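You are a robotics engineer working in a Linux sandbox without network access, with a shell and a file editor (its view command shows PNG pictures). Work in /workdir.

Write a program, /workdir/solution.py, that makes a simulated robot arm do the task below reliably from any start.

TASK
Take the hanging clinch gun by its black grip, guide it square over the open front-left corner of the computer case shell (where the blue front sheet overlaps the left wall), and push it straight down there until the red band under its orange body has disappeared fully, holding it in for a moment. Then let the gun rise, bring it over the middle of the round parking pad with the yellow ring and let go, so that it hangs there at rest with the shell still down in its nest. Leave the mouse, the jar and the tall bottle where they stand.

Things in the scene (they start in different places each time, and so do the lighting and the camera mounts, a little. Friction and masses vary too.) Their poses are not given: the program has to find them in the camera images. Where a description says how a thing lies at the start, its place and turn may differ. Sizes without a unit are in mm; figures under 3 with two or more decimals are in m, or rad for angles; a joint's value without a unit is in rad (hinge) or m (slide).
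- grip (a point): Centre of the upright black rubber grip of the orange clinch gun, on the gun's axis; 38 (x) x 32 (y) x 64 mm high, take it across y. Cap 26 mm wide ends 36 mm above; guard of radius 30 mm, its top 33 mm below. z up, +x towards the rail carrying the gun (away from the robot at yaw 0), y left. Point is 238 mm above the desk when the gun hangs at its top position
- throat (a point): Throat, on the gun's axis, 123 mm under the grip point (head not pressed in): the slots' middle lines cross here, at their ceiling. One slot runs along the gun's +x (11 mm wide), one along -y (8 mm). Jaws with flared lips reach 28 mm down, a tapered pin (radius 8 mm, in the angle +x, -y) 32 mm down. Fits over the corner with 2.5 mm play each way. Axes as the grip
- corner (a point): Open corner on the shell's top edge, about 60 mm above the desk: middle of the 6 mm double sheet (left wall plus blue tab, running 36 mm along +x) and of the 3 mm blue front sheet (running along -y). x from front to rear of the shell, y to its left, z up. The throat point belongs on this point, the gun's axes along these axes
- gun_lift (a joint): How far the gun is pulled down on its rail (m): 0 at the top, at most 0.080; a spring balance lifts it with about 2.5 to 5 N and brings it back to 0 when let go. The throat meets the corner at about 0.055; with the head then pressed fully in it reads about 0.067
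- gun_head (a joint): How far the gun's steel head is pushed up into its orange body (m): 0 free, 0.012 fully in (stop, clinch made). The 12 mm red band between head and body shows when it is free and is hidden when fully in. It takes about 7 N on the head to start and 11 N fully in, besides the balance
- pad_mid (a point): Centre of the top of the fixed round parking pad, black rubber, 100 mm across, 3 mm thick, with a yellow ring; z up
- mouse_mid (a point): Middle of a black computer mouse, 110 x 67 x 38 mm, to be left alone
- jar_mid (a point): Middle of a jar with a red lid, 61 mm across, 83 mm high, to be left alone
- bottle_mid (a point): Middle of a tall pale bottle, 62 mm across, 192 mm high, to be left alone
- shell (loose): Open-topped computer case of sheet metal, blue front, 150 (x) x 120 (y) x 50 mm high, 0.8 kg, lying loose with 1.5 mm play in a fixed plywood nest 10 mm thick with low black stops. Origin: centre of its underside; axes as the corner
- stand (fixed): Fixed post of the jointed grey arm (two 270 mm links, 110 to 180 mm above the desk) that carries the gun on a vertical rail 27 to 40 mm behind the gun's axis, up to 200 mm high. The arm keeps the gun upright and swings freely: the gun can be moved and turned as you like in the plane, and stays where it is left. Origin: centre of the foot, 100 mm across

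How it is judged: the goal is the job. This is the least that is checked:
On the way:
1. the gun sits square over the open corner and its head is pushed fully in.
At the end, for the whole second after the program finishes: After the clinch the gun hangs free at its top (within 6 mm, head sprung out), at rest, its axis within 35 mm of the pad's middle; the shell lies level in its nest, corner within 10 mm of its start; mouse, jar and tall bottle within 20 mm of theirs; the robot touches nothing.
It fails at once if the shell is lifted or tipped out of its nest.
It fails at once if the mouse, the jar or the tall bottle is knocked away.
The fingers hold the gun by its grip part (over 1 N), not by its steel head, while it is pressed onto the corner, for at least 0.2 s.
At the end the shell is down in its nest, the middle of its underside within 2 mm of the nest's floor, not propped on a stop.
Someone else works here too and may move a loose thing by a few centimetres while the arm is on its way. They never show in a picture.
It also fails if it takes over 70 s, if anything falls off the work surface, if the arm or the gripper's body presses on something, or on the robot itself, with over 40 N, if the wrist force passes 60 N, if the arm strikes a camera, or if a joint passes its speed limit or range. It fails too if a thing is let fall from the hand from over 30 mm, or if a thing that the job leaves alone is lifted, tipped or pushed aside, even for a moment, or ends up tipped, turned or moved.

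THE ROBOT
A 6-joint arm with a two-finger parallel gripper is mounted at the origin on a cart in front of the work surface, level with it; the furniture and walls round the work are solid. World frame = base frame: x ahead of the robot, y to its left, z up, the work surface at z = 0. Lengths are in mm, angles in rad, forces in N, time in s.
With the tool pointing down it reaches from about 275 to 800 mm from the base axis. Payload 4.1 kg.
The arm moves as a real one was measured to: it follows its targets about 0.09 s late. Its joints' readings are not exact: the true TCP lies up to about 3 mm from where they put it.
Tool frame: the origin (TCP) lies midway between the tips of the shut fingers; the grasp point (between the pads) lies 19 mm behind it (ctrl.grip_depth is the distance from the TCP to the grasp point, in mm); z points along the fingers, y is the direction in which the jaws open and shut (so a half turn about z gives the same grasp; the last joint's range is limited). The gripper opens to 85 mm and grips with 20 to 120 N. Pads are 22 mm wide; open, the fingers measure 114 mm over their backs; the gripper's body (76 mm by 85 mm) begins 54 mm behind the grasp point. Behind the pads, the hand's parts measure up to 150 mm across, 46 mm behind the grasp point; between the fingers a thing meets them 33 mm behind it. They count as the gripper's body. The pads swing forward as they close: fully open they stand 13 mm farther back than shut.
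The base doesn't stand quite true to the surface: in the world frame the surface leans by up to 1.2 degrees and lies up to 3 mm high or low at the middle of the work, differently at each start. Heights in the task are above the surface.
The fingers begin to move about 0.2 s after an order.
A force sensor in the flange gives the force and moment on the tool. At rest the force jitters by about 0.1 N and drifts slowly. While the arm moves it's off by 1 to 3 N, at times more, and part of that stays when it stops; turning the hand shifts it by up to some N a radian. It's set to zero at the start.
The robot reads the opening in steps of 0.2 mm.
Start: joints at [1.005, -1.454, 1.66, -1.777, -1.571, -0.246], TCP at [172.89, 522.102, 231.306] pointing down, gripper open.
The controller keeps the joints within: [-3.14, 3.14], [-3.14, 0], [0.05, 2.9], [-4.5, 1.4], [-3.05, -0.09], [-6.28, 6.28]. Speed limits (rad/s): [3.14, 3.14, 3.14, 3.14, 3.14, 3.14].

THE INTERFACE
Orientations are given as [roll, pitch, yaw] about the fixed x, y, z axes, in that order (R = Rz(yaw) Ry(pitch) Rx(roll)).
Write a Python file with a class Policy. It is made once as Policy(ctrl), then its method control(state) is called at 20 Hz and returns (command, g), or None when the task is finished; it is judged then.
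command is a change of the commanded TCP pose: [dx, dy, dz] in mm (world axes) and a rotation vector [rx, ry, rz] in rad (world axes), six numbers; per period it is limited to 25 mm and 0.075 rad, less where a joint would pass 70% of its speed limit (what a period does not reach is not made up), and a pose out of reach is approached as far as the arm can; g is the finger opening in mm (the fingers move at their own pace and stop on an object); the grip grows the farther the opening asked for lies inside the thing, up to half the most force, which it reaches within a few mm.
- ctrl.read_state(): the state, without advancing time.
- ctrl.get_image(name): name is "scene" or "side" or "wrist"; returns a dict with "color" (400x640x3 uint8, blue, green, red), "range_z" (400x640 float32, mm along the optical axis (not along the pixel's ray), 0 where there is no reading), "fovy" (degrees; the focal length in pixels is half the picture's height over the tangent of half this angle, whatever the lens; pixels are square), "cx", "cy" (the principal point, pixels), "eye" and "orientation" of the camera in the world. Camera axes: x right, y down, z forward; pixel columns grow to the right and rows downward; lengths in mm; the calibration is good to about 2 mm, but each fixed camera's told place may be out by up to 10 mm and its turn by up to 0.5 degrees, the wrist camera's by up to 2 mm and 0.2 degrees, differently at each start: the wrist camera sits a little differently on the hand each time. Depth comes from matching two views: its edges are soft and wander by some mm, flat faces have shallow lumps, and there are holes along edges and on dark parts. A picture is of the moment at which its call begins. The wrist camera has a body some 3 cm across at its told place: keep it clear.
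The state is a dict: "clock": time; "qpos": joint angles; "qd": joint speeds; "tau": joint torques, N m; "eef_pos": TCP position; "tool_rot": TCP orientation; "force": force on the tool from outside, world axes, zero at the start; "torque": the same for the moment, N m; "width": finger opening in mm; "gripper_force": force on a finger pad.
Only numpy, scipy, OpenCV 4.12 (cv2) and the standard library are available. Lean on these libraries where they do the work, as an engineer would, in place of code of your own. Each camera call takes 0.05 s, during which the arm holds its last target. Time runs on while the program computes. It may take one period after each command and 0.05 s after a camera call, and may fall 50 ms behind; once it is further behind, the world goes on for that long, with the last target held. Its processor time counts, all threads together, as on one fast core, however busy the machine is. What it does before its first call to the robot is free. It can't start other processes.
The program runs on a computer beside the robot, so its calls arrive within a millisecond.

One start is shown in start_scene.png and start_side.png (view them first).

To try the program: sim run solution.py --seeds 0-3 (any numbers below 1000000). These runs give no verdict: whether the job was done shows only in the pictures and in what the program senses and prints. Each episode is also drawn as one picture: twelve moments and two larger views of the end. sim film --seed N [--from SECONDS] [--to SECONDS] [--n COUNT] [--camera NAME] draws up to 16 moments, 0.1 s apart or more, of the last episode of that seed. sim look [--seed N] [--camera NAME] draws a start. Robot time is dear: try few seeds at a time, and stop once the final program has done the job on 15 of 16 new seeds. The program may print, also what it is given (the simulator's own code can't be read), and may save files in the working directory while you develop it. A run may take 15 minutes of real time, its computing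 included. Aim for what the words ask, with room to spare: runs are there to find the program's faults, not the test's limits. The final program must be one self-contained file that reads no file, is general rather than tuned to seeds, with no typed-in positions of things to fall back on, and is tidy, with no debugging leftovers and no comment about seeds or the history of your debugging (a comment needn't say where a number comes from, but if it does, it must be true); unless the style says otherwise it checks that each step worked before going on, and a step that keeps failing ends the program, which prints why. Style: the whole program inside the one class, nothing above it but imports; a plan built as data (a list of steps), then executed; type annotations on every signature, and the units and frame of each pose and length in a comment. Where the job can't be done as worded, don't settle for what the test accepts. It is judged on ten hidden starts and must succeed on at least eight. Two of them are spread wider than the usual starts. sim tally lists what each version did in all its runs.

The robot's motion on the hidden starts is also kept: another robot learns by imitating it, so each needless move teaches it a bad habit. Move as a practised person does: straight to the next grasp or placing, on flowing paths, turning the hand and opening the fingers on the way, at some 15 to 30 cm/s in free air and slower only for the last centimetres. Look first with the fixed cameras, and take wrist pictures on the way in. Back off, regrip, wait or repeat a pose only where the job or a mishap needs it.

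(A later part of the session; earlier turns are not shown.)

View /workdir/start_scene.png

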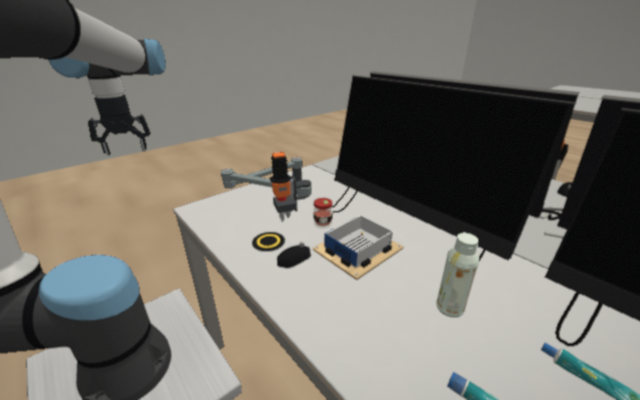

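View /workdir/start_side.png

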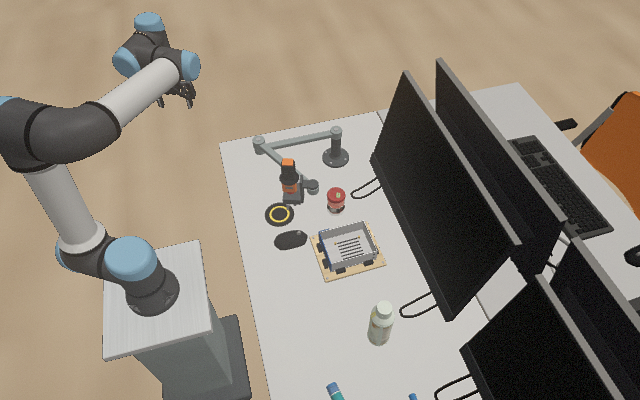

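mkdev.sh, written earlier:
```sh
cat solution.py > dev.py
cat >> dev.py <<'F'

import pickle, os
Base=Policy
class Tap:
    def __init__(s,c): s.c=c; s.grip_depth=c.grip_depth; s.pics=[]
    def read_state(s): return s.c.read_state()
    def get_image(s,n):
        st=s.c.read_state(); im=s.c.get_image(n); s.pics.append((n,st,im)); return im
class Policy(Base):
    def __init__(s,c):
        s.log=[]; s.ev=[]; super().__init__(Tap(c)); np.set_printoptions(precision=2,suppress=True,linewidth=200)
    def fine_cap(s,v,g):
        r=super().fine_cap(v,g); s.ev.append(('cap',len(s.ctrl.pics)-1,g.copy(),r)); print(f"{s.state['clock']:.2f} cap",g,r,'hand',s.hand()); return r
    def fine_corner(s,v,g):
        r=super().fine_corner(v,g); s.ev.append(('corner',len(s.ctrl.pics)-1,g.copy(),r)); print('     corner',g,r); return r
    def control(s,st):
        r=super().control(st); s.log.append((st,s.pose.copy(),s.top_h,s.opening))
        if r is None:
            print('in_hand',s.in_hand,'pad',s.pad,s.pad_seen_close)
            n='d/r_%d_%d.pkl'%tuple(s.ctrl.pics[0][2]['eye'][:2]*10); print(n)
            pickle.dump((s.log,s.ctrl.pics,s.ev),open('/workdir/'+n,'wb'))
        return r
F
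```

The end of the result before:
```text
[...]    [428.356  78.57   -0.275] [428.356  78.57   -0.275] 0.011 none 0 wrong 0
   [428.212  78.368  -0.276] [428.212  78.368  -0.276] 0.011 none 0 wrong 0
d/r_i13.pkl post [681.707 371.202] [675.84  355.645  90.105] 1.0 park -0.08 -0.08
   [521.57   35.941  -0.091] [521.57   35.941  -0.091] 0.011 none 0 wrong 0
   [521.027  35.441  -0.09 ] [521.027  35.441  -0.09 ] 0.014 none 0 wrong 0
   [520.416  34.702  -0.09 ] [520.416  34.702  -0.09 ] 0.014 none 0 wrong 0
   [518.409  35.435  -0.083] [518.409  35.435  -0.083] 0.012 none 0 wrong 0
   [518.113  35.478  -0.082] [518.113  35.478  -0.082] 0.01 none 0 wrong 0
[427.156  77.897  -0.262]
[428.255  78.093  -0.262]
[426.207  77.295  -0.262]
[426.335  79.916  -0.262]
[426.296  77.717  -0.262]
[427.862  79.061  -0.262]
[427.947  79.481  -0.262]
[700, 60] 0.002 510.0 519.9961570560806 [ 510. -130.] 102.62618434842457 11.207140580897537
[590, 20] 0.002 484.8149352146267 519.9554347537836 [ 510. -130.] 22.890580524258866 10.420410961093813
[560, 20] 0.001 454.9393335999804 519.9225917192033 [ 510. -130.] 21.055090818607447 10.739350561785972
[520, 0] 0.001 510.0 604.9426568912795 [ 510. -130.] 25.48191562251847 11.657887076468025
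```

```bash
cd /workdir; python3 - <<'E'
from off import *
rng=np.random.default_rng(1)
log,pics,ev=pickle.load(open('d/r_3259_-7194.pkl','rb'))
k,i,g,r=[e for e in ev if e[0]=='corner'][0]
p=Policy(C({'wrist':pics[i][2]},pics[i][1])); v=p.look('wrist')
for _ in range(25):
    x=p.fine_corner(v,r+rng.uniform(-1,1,3)*[14,14,.07])
    if x is None or np.linalg.norm(x[:2]-r[:2])>1: print(x,r)
cv2.imwrite('a.png',cv2.resize(v.color,None,fx=2,fy=2))
E
sed -n 1,370p solution.py; awk 'length>120{print FILENAME": "FNR}' solution.py
```

View /workdir/a.png

```text
[ 416.218 -127.869   -0.039] [ 416.507 -118.547   -0.044]
[ 415.74  -138.602   -0.039] [ 416.507 -118.547   -0.044]
[ 415.763 -138.561   -0.04 ] [ 416.507 -118.547   -0.044]
[ 415.331 -149.143   -0.041] [ 416.507 -118.547   -0.044]
[ 415.796 -138.434   -0.04 ] [ 416.507 -118.547   -0.044]
[ 415.735 -138.496   -0.04 ] [ 416.507 -118.547   -0.044]
[ 416.249 -127.832   -0.04 ] [ 416.507 -118.547   -0.044]
[ 415.794 -138.409   -0.04 ] [ 416.507 -118.547   -0.044]
[ 416.257 -127.75    -0.041] [ 416.507 -118.547   -0.044]
[ 415.709 -138.589   -0.039] [ 416.507 -118.547   -0.044]
from types import SimpleNamespace
from typing import Any, Generator, Optional

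import cv2
import numpy as np
from scipy.ndimage import gaussian_filter1d
from scipy.signal import find_peaks
from scipy.spatial import cKDTree
from scipy.spatial.transform import Rotation


class Policy:
    """Clinch the shell's open corner with the hanging gun, then park the gun over the pad.

    Lengths are in mm, angles in rad, forces in N and times in s. The frames are:
      world  the robot's base frame.
      desk   x and y are the world x and y of a point's foot on the leaning desk, and h is its
             height along the desk's normal. A "place" is [x, y, yaw] in this frame.
      own    a thing's own x and y axes, laid on the desk at its place.
    A "plane" is [a, b, c] of the desk's surface z = a x + b y + c in the world frame.
    A hand "pose" is the TCP's [x, y, h, yaw] in the desk frame, followed by the plane it refers to.
    The hand's motion is a sum of overlapping smooth strokes, so that corners are rounded and
    corrections from the wrist camera blend in on the way.
    """

    Motion = Generator[None, None, Optional[str]]  # yields once a period; returns a fault or None

    PERIOD = 0.05

    # Gun: heights above the desk at its top position, and lengths in its own frame (mm).
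    GRIP_H = 238.0
    CAP_H = 274.0
    HUB_H = 180.0  # top of the joint that carries the rail
    HUB_X = 70.0
    GRIP_WIDTH = 32.0
    CAP_SIZE = (32.0, 26.0)

    # Jointed arm: link length and the heights of the links' tops above the desk (mm).
    LINK = 270.0
    OUTER_LINK_H = 165.0
    INNER_LINK_H = 138.0
    LEAST_FOLD = 0.7  # angle at the hub (rad) at which the outer link touches the gun
    LEAST_SPAN = 90.0  # from hub to post, with the rail clear of the post (mm)

    # Shell: heights above the desk, and lengths in its own frame with the origin at the corner (mm).
    RIM_H = 60.0
    SHEET = 3.0
    SHELL_MID = (73.5, -60.0)
    SHELL_SIZE = (150.0, 120.0)

    # Pad: height above the desk and middle radius of its yellow ring (mm).
    PAD_H = 3.0
    RING_RADIUS = 32.0

    # How far the gun is pulled down on its rail (mm).
    CARRY_LIFT = 3.0  # just off the top stop
    PIN_LIFT = 23.0  # the pin's tip is level with the rim
    SEAT_LIFT = 55.0  # the throat meets the corner
    FULL_LIFT = 67.0  # the head is fully in

    # Hand (mm).
    HOVER_H = 305.0  # TCP above the desk, fingers clear of the cap
    GRASP_ABOVE_GRIP = 12.0  # along the gun's axis; keeps the cap off the palm
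    READY_OPENING = 64.0
    SHUT_OPENING = 20.0

    # Speeds (mm/s, rad/s).
    FREE_SPEED = 290.0
    CARRY_SPEED = 220.0
    TURN_SPEED = 1.2

    # Forces (N).
    PRESS_FORCE = 22.0  # well over the head's spring plus the balance
    BUMP_FORCE = 20.0

    AREA = (250.0, 800.0, -450.0, 560.0)  # part of the desk that is searched: x from, to, y from, to (mm)

    def __init__(self, ctrl: Any) -> None:
        self.ctrl = ctrl
        # Each step: name, action, number of tries, and what to do after a failed try.
        self.plan = [
            ("survey the desk", self.survey, 3, None),
            ("reach for the grip", self.reach, 3, self.withdraw),
            ("carry the gun to the corner", self.carry_to_corner, 3, self.regain),
            ("clinch the corner", self.clinch, 3, self.rise_and_realign),
            ("carry the gun to the pad", self.carry_to_pad, 3, self.regain),
            ("let go", self.let_go, 2, self.regrip_and_park),
        ]
        self.state = ctrl.read_state()
        self.pose = np.r_[self.state["eef_pos"], self.state["tool_rot"][2], 0.0, 0.0, 0.0]
        self.goal = self.pose.copy()  # the pose at which all strokes under way will end
        self.strokes: list = []
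        self.opening = float(self.state["width"])  # mm
        self.plane = np.zeros(3)
        self.gun = self.corner = None  # places (desk frame)
        self.pad = None  # [x, y] (desk frame, mm)
        self.pad_seen_close = False
        self.post = None  # [x, y] of the stand's post (desk frame, mm)
        self.elbow_side = 1.0  # +1 if the elbow lies to the left, seen from the hub towards the post
        self.cap_top = self.CAP_H  # cap's height with the gun at its top, as the wrist camera measures it (mm)
        self.in_hand = np.zeros(2)  # the gun's axis from the TCP (gun's own frame, mm)
        self.grasp_h = self.GRIP_H + self.GRASP_ABOVE_GRIP - ctrl.grip_depth  # TCP at the grasp (desk h, mm)
        self.top_h = self.grasp_h  # TCP with the held gun at its top, as last measured (desk h, mm)
        self.obstacles = np.empty((0, 3))  # points (desk frame, mm)
        self.runner = self.execute()

    # ------------------------------------------------------------------ execution

    def control(self, state: dict) -> Optional[tuple]:
        self.state = state
        if next(self.runner, "finished") == "finished":
            return None
        position, rotation = self.world_pose(self.pose)
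        self.strokes = [stroke for stroke in self.strokes if stroke]
        for stroke in self.strokes:
            self.pose = self.pose + stroke.pop(0)
        new_position, new_rotation = self.world_pose(self.pose)
        return np.r_[new_position - position, (new_rotation * rotation.inv()).as_rotvec()], self.opening

    def execute(self) -> Motion:
        for name, action, tries, recover in self.plan:
            for attempt in range(1, tries + 1):
                fault = yield from action()
                if fault is None:
                    break
                print(f"{name}, try {attempt}: {fault}")
                self.halt()
                if recover is not None:
                    yield from recover()
            else:
                print(f"Giving up: could not {name}.")
                return fault
        print("Corner clinched and gun parked.")
        return None

    # ------------------------------------------------------------------ steps

    def survey(self) -> Motion:
        """Find the gun, its stand, the shell and, if it shows, the pad with the fixed cameras."""
        views = [self.look("side"), self.look("scene")]
        self.plane = np.mean([view.plane for view in views], axis=0)
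        self.gun, self.corner = self.rough_gun(views), self.rough_corner(views)
        for view in views:
            self.note_pad(view)
        yield
        if self.gun is None:
            return "the gun is not in sight"
        self.note_stand(views)
        return "the shell is not in sight" if self.corner is None else None

    def reach(self) -> Motion:
        """Arc over the gun, correct from the wrist camera on the way, sink round the grip and close."""
        self.move_across(self.gun, self.FREE_SPEED, self.plane)
        self.move_to_height(self.HOVER_H, 110.0)
        self.opening = self.READY_OPENING
        for distance in (90.0, 8.0):
            yield from self.until_within(distance)
            view = self.look("wrist")
            cap = self.note_gun(view)
            if cap is not None:
                self.move_across(self.gun, self.FREE_SPEED, view.plane)
            yield
            self.note_pad(view)
        if cap is None:
            return "the wrist camera does not see the cap"
        self.cap_top = cap[2]
        self.note_corner(view)
        yield from self.until_within(8.0)
        force = self.state["force"].copy()
        self.in_hand, self.top_h = np.zeros(2), self.grasp_h
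        self.move_to_height(self.top_h, 170.0)
        while any(self.strokes):
            if np.linalg.norm(self.state["force"] - force) > self.BUMP_FORCE:
                return "the hand bumped into something"
            if self.pose[2] - self.top_h < 8.0:
                self.opening = self.SHUT_OPENING
            yield
        self.note_obstacles([self.look("side"), self.look("scene")])
        return (yield from self.await_grip())

    def carry_to_corner(self) -> Motion:
        """Carry the gun to the corner, measuring gun and shell in the same wrist picture on the way."""
        self.move_to_height(self.top_h - self.CARRY_LIFT, 20.0)
        self.carry(self.corner)
        faults = []
        for distance in (110.0, 45.0):
            yield from self.until_within(distance)
            faults.append((yield from self.align()))
        yield from self.until_within(6.0)
        if not self.holding():
            return "the grip slipped out of the fingers"
        return faults[-1] if all(faults) else None

    def clinch(self) -> Motion:
        """Push straight down, yielding to the lips' guidance, until the head meets its stop; hold."""
        rest = self.state["force"].copy()
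        speed = 0.0
        while True:
            lift = self.top_h - self.hand()[2]
            force = self.state["force"] - rest
            if force[2] > self.PRESS_FORCE or lift > self.FULL_LIFT + 5.0:
                break
            if lift < self.SEAT_LIFT - 4.0 and force[2] > 0.5 * self.PRESS_FORCE:
                return f"the jaws caught {self.SEAT_LIFT - lift:.0f} mm short of the seat"
            limit = np.interp(self.top_h - self.pose[2],
                              [self.PIN_LIFT - 8.0, self.PIN_LIFT, self.SEAT_LIFT + 2.0, self.FULL_LIFT + 0.5],
                              [70.0, 45.0, 45.0, 6.0])
            speed = min(speed + 12.0, limit)
            side = force[:2] - np.clip(force[:2], -4.0, 4.0)
            give = np.clip(0.04 * side, -0.4, 0.4) * (lift > self.PIN_LIFT)
            self.add_stroke(np.r_[give, -speed * self.PERIOD, np.zeros(4)], self.PERIOD)
            yield
        yield from self.wait(0.3)
        view = self.look("wrist")
        cap = self.fine_cap(view, self.held_gun(self.hand()))
        self.note_corner(view)
        yield from self.wait(0.25)
        if cap is None or not self.holding():
            return "the gun is no longer seen in the fingers"
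        lift, push = self.cap_top - cap[2], self.state["force"][2] - rest[2]
        off = np.linalg.norm(cap[:2] - self.corner[:2])
        print(f"Pressed with {push:.0f} N, the gun {lift:.1f} mm down and {off:.1f} mm from the corner.")
        self.top_h = self.hand()[2] + lift
        if off > 6.0:
            return "the gun is not over the corner"
        if abs(lift - self.FULL_LIFT) > 3.0 or push < 0.7 * self.PRESS_FORCE:
            return "the head is not fully in"
        return None

    def carry_to_pad(self) -> Motion:
        """Let the gun rise off the corner and, once the pin is clear, swing on to the pad."""
        yield from self.rise()
        if self.pad is None:
            for name in ("wrist", "side", "scene"):
                self.note_pad(self.look(name))
            if self.pad is None:
                return "the pad is not in sight"
        self.carry(np.r_[self.pad, self.parking_yaw()])
        if not self.pad_seen_close:
            yield from self.until_within(110.0)
            self.note_pad(self.look("wrist"))
            self.move_across(self.hand_place(np.r_[self.pad, self.goal[3]]), self.CARRY_SPEED)
        yield from self.until_within(1.0)
        return None if self.holding() else "the grip slipped out of the fingers"

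    def let_go(self) -> Motion:
        """Open, lift the fingers clear, and check that the gun hangs at its top over the pad."""
        self.opening = self.READY_OPENING
        for _ in range(30):
            if self.state["width"] > self.GRIP_WIDTH + 10.0:
                break
            yield
        else:
            return "the fingers do not open"
        self.move_to_height(self.HOVER_H, 170.0)
        yield from self.settle()
        cap = self.note_gun(self.look("wrist"))
        if cap is None:
            return "the wrist camera does not see the cap"
        off, lift = np.linalg.norm(cap[:2] - self.pad), self.cap_top - cap[2]
        print(f"The gun hangs {off:.1f} mm from the pad's middle, {lift:.1f} mm down.")
        return None if off < 20.0 and lift < 5.0 else "the gun is not at its top over the pad"

    # ------------------------------------------------------------------ recoveries

    def withdraw(self) -> Motion:
        """Open, rise clear of the gun and find it again with the fixed cameras."""
        self.opening = 85.0
        yield from self.wait(0.5)
        self.move_to_height(self.HOVER_H, 170.0)
        yield from self.settle()
        gun = self.rough_gun([self.look("side"), self.look("scene")])
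        if gun is not None:
            self.gun = gun

    def regain(self) -> Motion:
        """Take the gun again if it has slipped; if it is still held, find the shell afresh."""
        if self.holding():
            corner = self.rough_corner([self.look("wrist")])
            if corner is not None:
                self.corner = corner
        else:
            yield from self.withdraw()
            yield from self.reach()

    def rise_and_realign(self) -> Motion:
        """Lift the gun off the shell and measure the two again."""
        yield from self.rise()
        yield from self.settle()
        if not self.holding():
            yield from self.regain()
        yield from self.align()
        yield from self.settle()

    def regrip_and_park(self) -> Motion:
        """Take the gun again and bring it back over the pad."""
        if (yield from self.reach()) is None:
            yield from self.carry_to_pad()

    # ------------------------------------------------------------------ parts of steps

    def await_grip(self) -> Motion:
        for _ in range(30):
            if self.holding() and self.state["gripper_force"] > 25.0:
                return None
            yield
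        return f"the fingers stopped at {self.state['width']:.0f} mm, not on the grip"

    def holding(self) -> bool:
        return abs(self.state["width"] - self.GRIP_WIDTH) < 3.0 and self.state["gripper_force"] > 5.0

    def align(self) -> Motion:
        """Steer the held gun onto the corner; camera errors cancel as one picture shows both."""
        hand = self.hand()
        view = self.look("wrist")
        cap = self.fine_cap(view, self.held_gun(hand))
        if cap is None:
            return "the wrist camera does not see the cap"
        if not self.note_corner(view):
            return "the wrist camera does not see the shell's rim"
        self.in_hand = (cap[:2] - hand[:2]) @ self.turn(hand[3])
        self.top_h = hand[2] + self.cap_top - cap[2]
        self.move_across(self.hand_place(self.corner), self.CARRY_SPEED)
        yield
        self.note_pad(view)
        return None

    def rise(self) -> Motion:
        """Start the gun up its rail, and return as soon as the pin is well above the rim."""
        self.move_to_height(self.top_h - self.CARRY_LIFT, 110.0)
        while any(self.strokes) and self.top_h - self.hand()[2] > self.PIN_LIFT - 5.0:
            yield

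    def carry(self, target: np.ndarray) -> None:
        """Start the held gun towards a place, bowing the path only as far as obstacles demand."""
        start = self.held_gun(self.goal)
        line = target - start
        across = np.array([-line[1], line[0], 0.0]) / max(np.linalg.norm(line[:2]), 1.0)
        share = np.linspace(0.0, 1.0, 25)[:, None]
        bows = sorted(np.arange(-150.0, 151.0, 15.0), key=abs)
        rooms = np.array([self.room(start + share * line + 4 * share * (1 - share) * bow * across) for bow in bows])
        bow = bows[int(np.argmax(rooms >= min(20.0, rooms.max() - 2.0)))]
        self.move_across(self.hand_place(target), self.CARRY_SPEED, bow=bow * across[:2])

    def parking_yaw(self) -> float:
        """The yaw nearest to the present one at which the jointed arm leaves the gun free over the pad."""
        yaws = self.goal[3] + np.array(sorted(np.arange(-1.0, 1.01, 0.05), key=abs))
        to_post = self.post - self.pad - self.HUB_X * np.c_[np.cos(yaws), np.sin(yaws)]
        span = np.linalg.norm(to_post, axis=1)
        link = np.arctan2(to_post[:, 1], to_post[:, 0]) + self.elbow_side * np.arccos(np.minimum(span / (2 * self.LINK), 1.0))
        fold = np.arccos(-np.cos(link - yaws))
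        slack = np.minimum(self.HUB_X * (fold - self.LEAST_FOLD), span - self.LEAST_SPAN)  # mm
        return float(yaws[np.argmax(slack >= min(20.0, slack.max()))])

    def room(self, path: np.ndarray) -> float:
        """Least gap (mm) between obstacles and the gun's head or hub along a row of places."""
        ahead = np.c_[np.cos(path[:, 2]), np.sin(path[:, 2])]
        right = np.c_[ahead[:, 1], -ahead[:, 0]]
        tall = self.obstacles[self.obstacles[:, 2] > 95.0]
        gaps = [np.inf]
        for points, centres, radius in ((self.obstacles, path[:, :2] + 10.0 * (ahead + right), 40.0),
                                        (tall, path[:, :2] + self.HUB_X * ahead, 30.0)):
            if len(points):
                gaps.append(cKDTree(points[:, :2]).query(centres)[0].min() - radius)
        return min(gaps)

    # ------------------------------------------------------------------ motion

    def add_stroke(self, change: np.ndarray, duration: float, bow: Optional[np.ndarray] = None) -> None:
        """Lay a smooth change of pose over the motion under way; bow is its sideways swing (desk x, y, mm)."""
solution.py: 350
```

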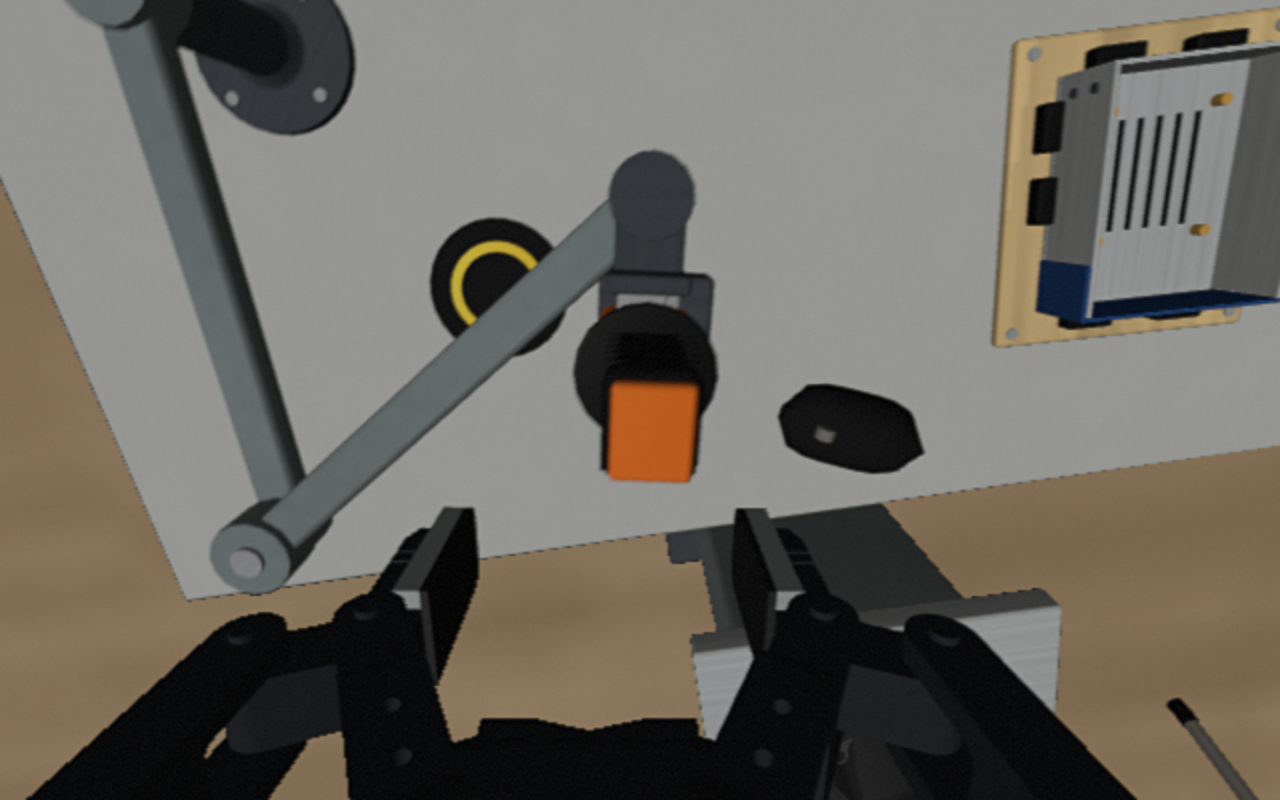

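```bash
cd /workdir; python3 - <<'E'
s=open('solution.py').read()
def rep(a,b):
    global s
    assert s.count(a)==1,a
    s=s.replace(a,b)
rep('''            if (np.abs(terms[keep, :2]).sum(axis=0) < 7).any():
                return None
''','''            # The right wall must agree: on its own, the left wall can be mistaken for a slot in the floor.
            if np.sum(terms[keep, 0] != 0) < 7 or np.sum(terms[keep, 1] < 0) < 7:
                return None
''')
rep('''        self.note_obstacles([self.look("side"), self.look("scene")])
''','''        self.note_obstacles(self.gun)
''')
rep('''        self.note_corner(view)
        yield from self.wait(0.25)
''','''        self.note_corner(view)
        self.note_obstacles(self.corner)
        yield from self.wait(0.15)
''')
a=s.index("    def note_obstacles")
s=s[:a]+'''    def note_obstacles(self, gun: np.ndarray) -> None:
        """Add what the fixed cameras see standing as high as the gun's jaws, apart from the gun at its place."""
        for name in ("side", "scene"):
            view = self.look(name)
            solid = cv2.erode(np.uint8(view.valid & (view.height > 70.0) & (view.height < 106.0)), np.ones((3, 3)))
            points = view.points[solid > 0]
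            self.obstacles = np.vstack([self.obstacles, points[np.linalg.norm(points[:, :2] - gun[:2], axis=1) > 60.0]])
'''
rep('''        link = np.arctan2(to_post[:, 1], to_post[:, 0]) + self.elbow_side * np.arccos(np.minimum(span / (2 * self.LINK), 1.0))
''','''        bend = self.elbow_side * np.arccos(np.minimum(span / (2 * self.LINK), 1.0))
        link = np.arctan2(to_post[:, 1], to_post[:, 0]) + bend
''')
rep("# Shell: heights above the desk, and lengths in its own frame with the origin at the corner (mm).","# Shell: height above the desk, and lengths in its own frame with the origin at the corner (mm).")
rep('''        if (yield from self.reach()) is None:
''','''        if (yield from self.reach()) is None:
''')
rep("        self.plane = np.zeros(3)\n","        self.plane = np.zeros(3)  # the desk as the fixed cameras see it\n")
rep("FREE_SPEED = 290.0","FREE_SPEED = 275.0")
open('solution.py','w').write(s)
E
sed -i 's/V=\[p.look(.side.),p.look(.scene.)\]; p.note_obstacles(V)/p.note_obstacles(p.gun)/' off2.py; OMP_NUM_THREADS=1 python3 off2.py | grep -v 'none 0 wrong 0'; awk 'length>120{print FILENAME": "FNR}' solution.py;  sim run solution.py --seeds 100-107
```

```text
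d/r_3119_-7039.pkl post [635.013 415.632] [625.353 408.49   89.732] 1.0 park -0.27 0.08
d/r_3259_-7194.pkl post [661.159 373.593] [658.488 362.503  89.963] 1.0 park -0.04 -0.04
   [ 416.507 -118.547   -0.044] None 0.009 none 20 wrong 0
d/r_3368_-6900.pkl post [681.522 338.391] [670.744 305.793  88.676] 1.0 park 0.11 0.11
d/r_3395_-7140.pkl post [658.086 346.815] [645.552 336.535  94.481] 1.0 park -0.03 -0.03
d/r_3479_-7303.pkl post [681.707 371.202] [675.84  355.645  90.105] 1.0 park -0.09 -0.09
d/r_i12.pkl post [635.013 415.632] [625.353 408.49   89.732] 1.0 park -0.28 0.07
d/r_i13.pkl post [681.707 371.202] [675.84  355.645  90.105] 1.0 park -0.08 -0.08
seed 100: ran (11.67 s, 0.07 s of it while the program computed)
  peaks (forces smoothed over 0.04 s; joint_speed as a share of its limit): {'wrist_N': 28.33, 'joint_speed': 0.28}
  printed:
    Pressed with 26 N, the gun 66.6 mm down and 1.4 mm from the corner.
    The gun hangs 0.4 mm from the pad's middle, 0.1 mm down.
    Corner clinched and gun parked.
seed 101: ran (11.71 s, 0.06 s of it while the program computed)
  peaks (forces smoothed over 0.04 s; joint_speed as a share of its limit): {'wrist_N': 30.51, 'joint_speed': 0.18}
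  printed:
    Pressed with 27 N, the gun 66.6 mm down and 1.7 mm from the corner.
    The gun hangs 0.2 mm from the pad's middle, -0.0 mm down.
    Corner clinched and gun parked.
seed 102: ran (8.57 s, 0.07 s of it while the program computed)
  peaks (forces smoothed over 0.04 s; joint_speed as a share of its limit): {'wrist_N': 48.32, 'joint_speed': 0.23}
  printed:
    clinch the corner, try 1: the jaws caught 52 mm short of the seat
    clinch the corner, try 2: the jaws caught 50 mm short of the seat
    clinch the corner, try 3: the jaws caught 50 mm short of the seat
    Giving up: could not clinch the corner.
seed 103: ran (12.22 s, 0.07 s of it while the program computed)
  peaks (forces smoothed over 0.04 s; joint_speed as a share of its limit): {'wrist_N': 29.15, 'joint_speed': 0.21}
  printed:
    Pressed with 26 N, the gun 66.6 mm down and 1.3 mm from the corner.
    The gun hangs 0.5 mm from the pad's middle, -0.1 mm down.
    Corner clinched and gun parked.
seed 104: ran (8.6 s, 0.05 s of it while the program computed)
  peaks (forces smoothed over 0.04 s; joint_speed as a share of its limit): {'wrist_N': 20.23, 'joint_speed': 0.2}
  printed:
    clinch the corner, try 1: the jaws caught 52 mm short of the seat
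    clinch the corner, try 2: the jaws caught 50 mm short of the seat
    clinch the corner, try 3: the jaws caught 50 mm short of the seat
    Giving up: could not clinch the corner.
seed 105: ran (12.06 s, 0.06 s of it while the program computed)
  peaks (forces smoothed over 0.04 s; joint_speed as a share of its limit): {'wrist_N': 28.7, 'joint_speed': 0.2}
  printed:
    Pressed with 25 N, the gun 66.5 mm down and 1.6 mm from the corner.
    The gun hangs 0.5 mm from the pad's middle, 0.0 mm down.
    Corner clinched and gun parked.
seed 106: ran (12.8 s, 0.05 s of it while the program computed)
  peaks (forces smoothed over 0.04 s; joint_speed as a share of its limit): {'wrist_N': 30.36, 'joint_speed': 0.22}
  printed:
    Pressed with 27 N, the gun 66.9 mm down and 1.2 mm from the corner.
    The gun hangs 0.4 mm from the pad's middle, -0.0 mm down.
    Corner clinched and gun parked.
seed 107: ran (12.06 s, 0.06 s of it while the program computed)
  peaks (forces smoothed over 0.04 s; joint_speed as a share of its limit): {'wrist_N': 28.72, 'joint_speed': 0.2}
  printed:
    Pressed with 26 N, the gun 67.0 mm down and 1.3 mm from the corner.
    The gun hangs 0.6 mm from the pad's middle, 0.0 mm down.
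    Corner clinched and gun parked.
seed 100 drawn, picture: /workdir/pics/film_23_100.png
seed 101 drawn, picture: /workdir/pics/film_23_101.png
seed 102 drawn, picture: /workdir/pics/film_23_102.png
seed 103 drawn, picture: /workdir/pics/film_23_103.png
seed 104 drawn, picture: /workdir/pics/film_23_104.png
seed 105 drawn, picture: /workdir/pics/film_23_105.png
seed 106 drawn, picture: /workdir/pics/film_23_106.png
seed 107 drawn, picture: /workdir/pics/film_23_107.png
8 run
```

```bash
cd /workdir; mv d/r_* d/old/; sh mkdev.sh; sim run dev.py --seeds 102; sim run dev.py --seeds 104; for f in d/r_*; do python3 lg.py $f 2.9 5.8; done
```

View /workdir/pics/film_23_102.png

```text
seed 102: ran (8.56 s, 0.06 s of it while the program computed)
  peaks (forces smoothed over 0.04 s; joint_speed as a share of its limit): {'wrist_N': 58.14, 'joint_speed': 0.23}
  printed:
    1.96 cap [430.41  89.15   0.1 ] [429.94  88.86 272.56] hand [376.97 154.49 305.07   0.25]
    2.36 cap [430.67  86.67   0.1 ] [430.16  86.75 272.58] hand [423.82  92.5  304.53   0.1 ]
         corner [557.28  18.19  -0.16] [564.28  24.56  -0.17]
    3.96 cap [456.24  74.92   0.05] [456.5   74.55 270.77] hand [465.21  70.71 229.09   0.03]
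         corner [564.28  24.56  -0.17] [564.48  23.97  -0.17]
    4.31 cap [516.77  45.91  -0.07] [517.43  46.9  269.93] hand [526.14  41.63 228.55  -0.09]
         corner [564.48  23.97  -0.17] [564.87  23.33  -0.17]
    clinch the corner, try 1: the jaws caught 52 mm short of the seat
    5.06 cap [563.11  21.76  -0.16] [561.13  23.96 269.75] hand [562.2   21.24 228.53  -0.16]
         corner [564.87  23.33  -0.17] [564.81  22.88  -0.17]
    clinch the corner, try 2: the jaws caught 52 mm short of the seat
    5.96 cap [562.41  21.38  -0.16] [564.04  20.56 267.69] hand [563.47  18.69 227.04  -0.16]
         corner [564.81  22.88  -0.17] [564.96  22.9   -0.17]
    clinch the corner, try 3: the jaws caught 50 mm short of the seat
    6.86 cap [562.4   21.5   -0.16] [562.43  21.4  267.64] hand [561.85  19.63 227.21  -0.16]
         corner [564.96  22.9   -0.17] [564.79  22.97  -0.17]
    Giving up: could not clinch the corner.
    in_hand [0.32 1.86] pad [506. 218.] True
    d/r_3417_-7386.pkl
seed 102 drawn, picture: /workdir/pics/film_24_102.png
1 run
seed 104: ran (8.6 s, 0.05 s of it while the program computed)
  peaks (forces smoothed over 0.04 s; joint_speed as a share of its limit): {'wrist_N': 19.38, 'joint_speed': 0.2}
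  printed:
    1.80 cap [459.45 160.59  -0.03] [458.92 159.61 274.89] hand [398.48 227.64 305.05   0.24]
    2.20 cap [459.79 158.94  -0.02] [458.78 158.71 275.07] hand [452.65 165.46 304.5   -0.  ]
         corner [549.11 -10.9   -0.26] [550.69  -9.33  -0.28]
    4.00 cap [493.74  95.35  -0.12] [494.06  94.94 272.47] hand [498.81  86.04 228.59  -0.13]
         corner [550.69  -9.33  -0.28] [549.69  -9.56  -0.28]
    4.30 cap [520.6   45.52  -0.19] [520.64  45.76 272.54] hand [525.09  36.61 228.51  -0.21]
         corner [549.69  -9.56  -0.28] [549.49  -9.75  -0.28]
    clinch the corner, try 1: the jaws caught 52 mm short of the seat
    5.10 cap [548.79 -10.09  -0.28] [548.97  -9.91 270.82] hand [548.47  -9.85 227.29  -0.28]
         corner [549.49  -9.75  -0.28] [549.61  -9.88  -0.28]
    clinch the corner, try 2: the jaws caught 50 mm short of the seat
    6.00 cap [548.73 -10.16  -0.28] [548.75 -10.24 270.82] hand [548.25 -10.14 227.43  -0.28]
         corner [549.61  -9.88  -0.28] [549.83  -9.83  -0.28]
    clinch the corner, try 3: the jaws caught 50 mm short of the seat
    6.90 cap [548.91 -10.12  -0.28] [548.89 -10.01 270.78] hand [548.41 -10.   227.46  -0.28]
         corner [549.83  -9.83  -0.28] [549.83  -9.76  -0.28]
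    Giving up: could not clinch the corner.
    in_hand [0.49 0.14] pad [494. 186.] True
    d/r_3445_-6992.pkl
seed 104 drawn, picture: /workdir/pics/film_25_104.png
1 run
2.91 [429.3  83.8 277.1] v 153 yaw0.10 cl-24.6 [ 0.  -0.   1.1] [-0.  0. -0.] w63.9 g0
2.96 [429.3  83.9 269.1] v 161 yaw0.10 cl-17.1 [0.1 0.4 0.7] [-0.  0.  0.] w63.9 g0
3.01 [429.3  83.9 261. ] v 162 yaw0.10 cl-10.8 [0.3 1.  0.8] [-0.  0. -0.] w63.9 g0
3.06 [429.3  84.  253.2] v 155 yaw0.10 cl-5.9 [0.3 0.1 0.8] [-0. -0. -0.] w63.9 g0
3.11 [429.2  84.1 246.3] v 138 yaw0.10 cl-2.6 [ 0.  0. -1.] [-0.  0. -0.] w63.9 g0
3.16 [429.2  84.2 240.6] v 113 yaw0.10 cl-0.8 [ 1.3  0.3 -0.3] [-0. -0. -0.] w63.9 g0
3.21 [429.2  84.2 236.5] v  83 yaw0.10 cl-0.1 [ 0.2  0.3 -0.2] [-0.  0.  0.] w63.9 g0
3.26 [429.1  84.3 233.7] v  55 yaw0.10 cl0.0 [ 0.2  0.6 -0.6] [-0.  0. -0.] w63.9 g0
3.31 [429.2  84.3 232.4] v  27 yaw0.10 cl0.0 [ 0.9  0.2 -0.2] [-0. -0. -0.] w63.9 g0
3.46 [429.3  84.3 231.6] v   5 yaw0.10 cl0.0 [0.7 0.5 0.4] [-0. -0. -0.] w43.4 g0
3.51 [429.3  84.3 231.6] v   0 yaw0.10 cl0.0 [0.8 0.3 0.1] [-0. -0.  0.] w35.9 g0
3.56 [429.3  84.3 231.7] v   1 yaw0.10 cl0.0 [0.9 0.  3.3] [ 0.1 -0.  -0. ] w31.3 g59
3.61 [429.4  84.3 231.7] v   2 yaw0.10 cl0.1 [0.8 0.4 2.3] [0.2 0.  0. ] w31.3 g59
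3.66 [429.5  84.2 231.7] v   2 yaw0.10 cl0.4 [-0.2  0.4  2.7] [0.2 0.2 0. ] w31.3 g59
3.71 [430.1  84.  231.7] v  13 yaw0.10 cl0.9 [-0.8  1.3  3.3] [0.4 0.3 0.1] w31.3 g59
3.76 [431.7  83.3 231.5] v  36 yaw0.10 cl1.5 [-1.5  1.7  3.6] [0.5 0.4 0.1] w31.3 g59
3.81 [434.9  81.9 231.2] v  70 yaw0.09 cl2.1 [-1.8  2.3  3. ] [0.5 0.5 0.1] w31.3 g59
3.86 [440.   79.6 230.7] v 111 yaw0.08 cl2.6 [-1.7  1.1  3. ] [0.5 0.5 0.1] w31.3 g59
3.91 [446.9  76.4 230.2] v 152 yaw0.07 cl2.9 [-1.4  2.   2.9] [0.5 0.5 0.1] w31.3 g59
3.96 [455.4  72.5 229.7] v 188 yaw0.05 cl2.9 [-0.2  1.7  2.7] [0.4 0.4 0.1] w31.3 g59
4.06 [469.7  65.5 229. ] v 159 yaw0.02 cl2.9 [-3.4  1.9  3.6] [0.6 0.7 0.1] w31.3 g59
4.11 [476.4  62.7 228.8] v 145 yaw0.01 cl2.9 [-2.1  1.8  2.3] [0.6 0.6 0.1] w31.3 g59
4.16 [485.6  58.4 228.9] v 204 yaw-0.01 cl2.9 [-0.5  0.7  2.9] [0.3 0.3 0.1] w31.3 g59
4.21 [495.7  53.7 228.9] v 223 yaw-0.03 cl2.9 [-1.9 -0.8  3.2] [-0.2  0.5  0.6] w31.3 g59
4.26 [505.7  48.8 228.8] v 221 yaw-0.05 cl2.9 [-5.1 -3.6  7. ] [-1.   1.5  2. ] w31.3 g67
4.31 [515.7  43.9 228.7] v 223 yaw-0.07 cl2.9 [-15.7  -5.6   7.5] [-1.3  3.8  3.7] w31.3 g80
4.41 [530.7  36.4 228.6] v 168 yaw-0.10 cl2.9 [-17.1  -7.2  11.1] [-1.5  4.3  3.9] w31.3 g131
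4.46 [536.7  33.5 228.7] v 132 yaw-0.11 cl2.9 [-21.1 -10.5   9.7] [-2.2  5.2  5.1] w31.3 g145
4.51 [544.   29.7 228.7] v 165 yaw-0.13 cl2.9 [-23.4 -15.   11.3] [-3.2  6.1  6.5] w31.3 g161
4.56 [550.6  25.9 228.7] v 152 yaw-0.14 cl3.5 [-27.1 -18.5  13.4] [-4.   6.8  7.6] w31.3 g174
4.61 [555.5  22.8 228.6] v 117 yaw-0.15 cl4.7 [-29.8 -21.5  15.7] [-4.6  7.4  8.3] w31.5 g184
4.66 [558.9  20.6 228.4] v  81 yaw-0.16 cl6.5 [-30.9 -23.6  20.6] [-5.   7.9  8.8] w31.5 g191
4.71 [560.9  19.4 228.1] v  47 yaw-0.16 cl6.3 [-32.3 -24.6  31.1] [-5.1  8.2  9. ] w31.5 g195
4.76 [562.   18.7 227.7] v  27 yaw-0.16 cl5.4 [-32.6 -24.9  42.2] [-5.1  8.4  9.1] w31.5 g198
4.81 [562.3  18.6 227.7] v   8 yaw-0.16 cl4.0 [-33.3 -24.5  40.5] [-5.2  8.5  9.2] w31.5 g198
4.86 [562.2  18.6 227.9] v   6 yaw-0.16 cl3.1 [-32.8 -24.   32.3] [-5.2  8.4  9.1] w31.5 g196
4.91 [561.8  18.7 228.3] v  10 yaw-0.16 cl3.0 [-32.9 -23.9  22.5] [-5.2  8.4  9. ] w31.5 g194
4.96 [561.5  18.7 228.6] v   9 yaw-0.16 cl3.0 [-32.5 -23.5  16. ] [-5.2  8.3  9. ] w31.5 g193
5.01 [561.4  18.8 228.7] v   4 yaw-0.16 cl3.0 [-32.5 -23.8  14.9] [-5.2  8.2  9. ] w31.5 g193
5.06 [561.3  18.8 228.6] v   1 yaw-0.16 cl3.2 [-32.5 -23.6  14.9] [-5.2  8.2  9. ] w31.5 g193
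5.16 [561.3  18.8 228.6] v   0 yaw-0.16 cl3.2 [-32.6 -23.7  15.3] [-5.1  8.2  9. ] w31.5 g193
5.21 [561.4  18.7 228.6] v   2 yaw-0.16 cl3.2 [-33.  -23.   15.3] [-5.   8.3  9. ] w31.5 g193
5.26 [561.7  18.3 228.6] v  10 yaw-0.16 cl3.2 [-32.6 -22.8  14.6] [-5.   8.3  9. ] w31.5 g193
5.31 [562.2  17.6 228.6] v  19 yaw-0.16 cl3.2 [-32.3 -23.   14.8] [-5.1  8.2  9. ] w31.5 g193
5.36 [562.8  16.7 228.6] v  20 yaw-0.16 cl3.2 [-31.6 -23.5  15.1] [-5.2  8.1  8.9] w31.5 g193
5.41 [563.1  16.3 228.6] v  11 yaw-0.16 cl3.2 [-31.8 -23.2  15.5] [-5.2  8.1  8.9] w31.5 g193
5.46 [563.2  16.2 228.6] v   3 yaw-0.16 cl3.8 [-32.  -23.5  15.2] [-5.2  8.1  9. ] w31.5 g193
5.51 [563.3  16.1 228.6] v   2 yaw-0.16 cl5.0 [-32.2 -23.3  15.8] [-5.1  8.1  9. ] w31.5 g193
5.56 [563.4  16.1 228.4] v   4 yaw-0.16 cl6.8 [-32.8 -23.4  21.6] [-5.1  8.2  9. ] w31.5 g193
5.61 [563.7  16.  228.1] v   9 yaw-0.16 cl6.6 [-33.4 -24.5  31.1] [-5.1  8.3  9.1] w31.5 g195
5.66 [564.1  15.9 227.7] v  12 yaw-0.16 cl5.6 [-32.4 -25.   40.6] [-5.1  8.4  9.1] w31.5 g197
5.71 [563.9  16.  226.9] v  16 yaw-0.16 cl4.1 [-30.9 -23.8  26.3] [-5.3  7.7  8.7] w31.5 g191
5.76 [563.6  16.  226.7] v   7 yaw-0.16 cl3.1 [-31.5 -23.8  15.9] [-5.3  7.9  8.7] w31.5 g189
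2.90 [460.3 156.4 254.1] v 155 yaw-0.02 cl-5.9 [-1.1 -1.3 -0.1] [-0. -0. -0.] w63.9 g0
2.95 [460.2 156.4 247.2] v 138 yaw-0.02 cl-2.6 [-1.6 -0.6 -0.3] [-0. -0.  0.] w63.9 g0
3.00 [460.1 156.4 241.5] v 114 yaw-0.02 cl-0.8 [-1.7 -0.9 -1.1] [-0. -0. -0.] w63.9 g0
3.05 [460.  156.5 237.3] v  84 yaw-0.02 cl-0.1 [-1.4 -1.4 -0.9] [-0. -0.  0.] w63.9 g0
3.10 [460.  156.5 234.6] v  54 yaw-0.02 cl-0.0 [-1.9 -1.2 -0.4] [-0. -0.  0.] w63.9 g0
3.15 [460.1 156.5 233.2] v  28 yaw-0.02 cl-0.0 [-1.4 -1.2  0.2] [-0. -0.  0.] w63.9 g0
3.30 [460.2 156.5 232.5] v   5 yaw-0.02 cl-0.0 [-1.1 -1.2  0.3] [-0.  0. -0.] w43.4 g0
3.35 [460.2 156.5 232.5] v   0 yaw-0.02 cl-0.0 [-1.4 -1.2  0.6] [-0. -0. -0.] w35.9 g0
3.40 [460.2 156.6 232.6] v   2 yaw-0.02 cl0.0 [-1.1 -1.9  3.4] [ 0.1 -0.   0. ] w31.3 g59
3.45 [460.2 156.6 232.7] v   2 yaw-0.02 cl0.1 [-1.1 -1.2  2.2] [0.2 0.  0. ] w31.3 g59
3.50 [460.3 156.4 232.7] v   3 yaw-0.02 cl0.4 [-1.8 -0.3  2.5] [0.3 0.1 0. ] w31.3 g59
3.55 [460.6 156.  232.6] v  11 yaw-0.02 cl0.9 [-2.   0.7  2.5] [0.5 0.2 0.1] w31.3 g59
3.60 [461.5 154.4 232.4] v  35 yaw-0.02 cl1.5 [-2.3  0.7  2.6] [0.6 0.2 0.1] w31.3 g59
3.65 [463.1 151.4 232.1] v  69 yaw-0.03 cl2.1 [-2.9  1.4  3.3] [0.7 0.3 0.1] w31.3 g59
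3.70 [465.8 146.7 231.5] v 110 yaw-0.03 cl2.6 [-2.4  2.3  3.2] [0.7 0.3 0.1] w31.3 g59
3.75 [469.4 140.1 230.8] v 151 yaw-0.04 cl2.9 [-1.6  1.2  1.8] [0.6 0.2 0.1] w31.3 g59
3.80 [473.9 131.9 230.2] v 186 yaw-0.06 cl3.0 [-1.7  2.   2.4] [0.5 0.2 0.1] w31.3 g59
3.85 [478.9 122.7 229.8] v 210 yaw-0.07 cl3.0 [-1.1  0.6  3.3] [0.3 0.1 0.1] w31.3 g59
3.90 [484.2 113.  229.4] v 222 yaw-0.09 cl3.0 [-1.1 -0.3  3. ] [0.3 0.1 0.1] w31.3 g59
3.95 [489.6 103.1 229.2] v 225 yaw-0.10 cl3.0 [-1.6 -0.2  2. ] [0.2 0.1 0. ] w31.3 g59
4.00 [495.1  93.2 229. ] v 226 yaw-0.12 cl2.9 [-0.5 -0.2  1.8] [0.2 0.1 0. ] w31.3 g59
4.10 [503.1  78.3 228.7] v 169 yaw-0.14 cl2.9 [-3.9  3.2  2.9] [0.8 0.4 0.1] w31.3 g59
4.15 [506.5  72.1 228.7] v 143 yaw-0.15 cl2.9 [-3.3  2.1  2. ] [0.7 0.4 0.1] w31.3 g59
4.20 [511.4  63.3 228.6] v 200 yaw-0.16 cl2.9 [-3.1  1.2  2.6] [0.3 0.1 0. ] w31.3 g59
4.25 [516.5  53.7 228.5] v 219 yaw-0.18 cl2.9 [-2.9 -1.5  3. ] [0.1 0.4 0.4] w31.3 g59
4.30 [521.6  43.8 228.4] v 222 yaw-0.19 cl2.8 [-5.9 -2.   3.7] [-0.1  0.9  1. ] w31.3 g60
4.40 [529.1  28.9 228.1] v 167 yaw-0.22 cl2.8 [-9.5 -1.8  4.8] [0.1 1.9 1.7] w31.3 g60
4.45 [532.3  22.7 228. ] v 139 yaw-0.22 cl2.8 [-10.1  -3.1   4.2] [-0.2  2.   2. ] w31.3 g60
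4.50 [536.6  14.4 228. ] v 186 yaw-0.24 cl2.8 [-10.   -7.3   3.4] [-0.9  2.   2.3] w31.3 g61
4.55 [540.9   6.2 227.8] v 186 yaw-0.25 cl2.8 [-8.  -5.5  3.6] [-0.8  1.5  1.5] w31.3 g65
4.60 [544.5  -0.7 227.7] v 156 yaw-0.26 cl3.4 [-6.7 -6.9  3.5] [-1.3  1.3  1.8] w31.3 g66
4.65 [547.2  -6.  227.6] v 118 yaw-0.27 cl4.6 [-7.4 -7.5  4.8] [-1.4  1.4  1.9] w31.3 g67
4.70 [549.   -9.5 227.4] v  79 yaw-0.27 cl6.4 [-8.3 -7.7  9.7] [-1.4  1.5  1.9] w31.3 g68
4.75 [550.2 -11.4 227. ] v  45 yaw-0.28 cl6.3 [-7.8 -7.9 18.4] [-1.3  1.5  2. ] w31.3 g69
4.80 [550.7 -12.1 226.1] v  25 yaw-0.28 cl5.4 [-7.5 -7.3 18.3] [-1.2  1.6  2. ] w31.3 g69
4.85 [550.7 -12.2 225.5] v  13 yaw-0.28 cl4.0 [-8.2 -7.  17. ] [-1.2  1.7  2. ] w31.3 g69
4.90 [550.6 -12.2 225.7] v   4 yaw-0.28 cl3.1 [-8.1 -6.8 10. ] [-1.2  1.6  2. ] w31.3 g68
4.95 [550.3 -12.1 226.1] v  10 yaw-0.28 cl3.0 [-8.4 -6.6  0.2] [-1.3  1.6  1.9] w31.3 g67
5.00 [550.  -12.  226.3] v   9 yaw-0.28 cl3.0 [-8.3 -6.4 -5.8] [-1.3  1.6  1.9] w31.3 g66
5.05 [549.8 -12.  226.4] v   3 yaw-0.28 cl3.0 [-8.3 -6.4 -7.3] [-1.3  1.5  1.9] w31.3 g66
5.10 [549.8 -12.  226.4] v   1 yaw-0.28 cl3.5 [-8.1 -6.5 -7.7] [-1.3  1.4  1.9] w31.3 g66
5.20 [549.8 -12.  226.4] v   0 yaw-0.28 cl3.5 [-8.2 -6.6 -7.1] [-1.3  1.4  1.9] w31.3 g66
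5.25 [549.8 -12.  226.4] v   0 yaw-0.28 cl3.5 [-8.1 -6.4 -7. ] [-1.3  1.4  1.9] w31.3 g66
5.30 [549.8 -12.  226.4] v   1 yaw-0.28 cl3.5 [-8.4 -6.3 -6.6] [-1.2  1.4  1.9] w31.3 g66
5.35 [549.7 -12.1 226.4] v   2 yaw-0.28 cl3.5 [-8.2 -6.3 -6.5] [-1.3  1.5  1.9] w31.3 g66
5.40 [549.7 -12.2 226.4] v   2 yaw-0.28 cl3.5 [-8.1 -6.5 -6.6] [-1.3  1.5  1.9] w31.3 g66
5.45 [549.7 -12.2 226.4] v   1 yaw-0.28 cl3.5 [-8.1 -6.1 -6.7] [-1.3  1.5  2. ] w31.3 g66
5.50 [549.7 -12.3 226.4] v   0 yaw-0.28 cl4.1 [-8.2 -6.5 -6.4] [-1.3  1.5  1.9] w31.3 g66
5.55 [549.7 -12.3 226.4] v   1 yaw-0.28 cl5.3 [-8.3 -6.5 -5.7] [-1.2  1.5  1.9] w31.3 g66
5.60 [549.8 -12.3 226.2] v   5 yaw-0.28 cl7.1 [-8.3 -6.7 -1.1] [-1.3  1.6  2. ] w31.3 g67
5.65 [550.1 -12.4 225.8] v  10 yaw-0.28 cl6.9 [-8.5 -7.2  8.8] [-1.2  1.6  2. ] w31.3 g68
5.70 [550.5 -12.5 225.3] v  12 yaw-0.28 cl5.8 [-8.2 -7.2 18.6] [-1.2  1.6  2. ] w31.3 g69
5.75 [550.7 -12.5 225.2] v   3 yaw-0.28 cl4.2 [-8.5 -6.9 17.2] [-1.2  1.7  2. ] w31.3 g69
5.80 [550.5 -12.5 225.5] v   7 yaw-0.28 cl3.2 [-8.5 -6.4  8.8] [-1.3  1.7  2. ] w31.3 g68
```

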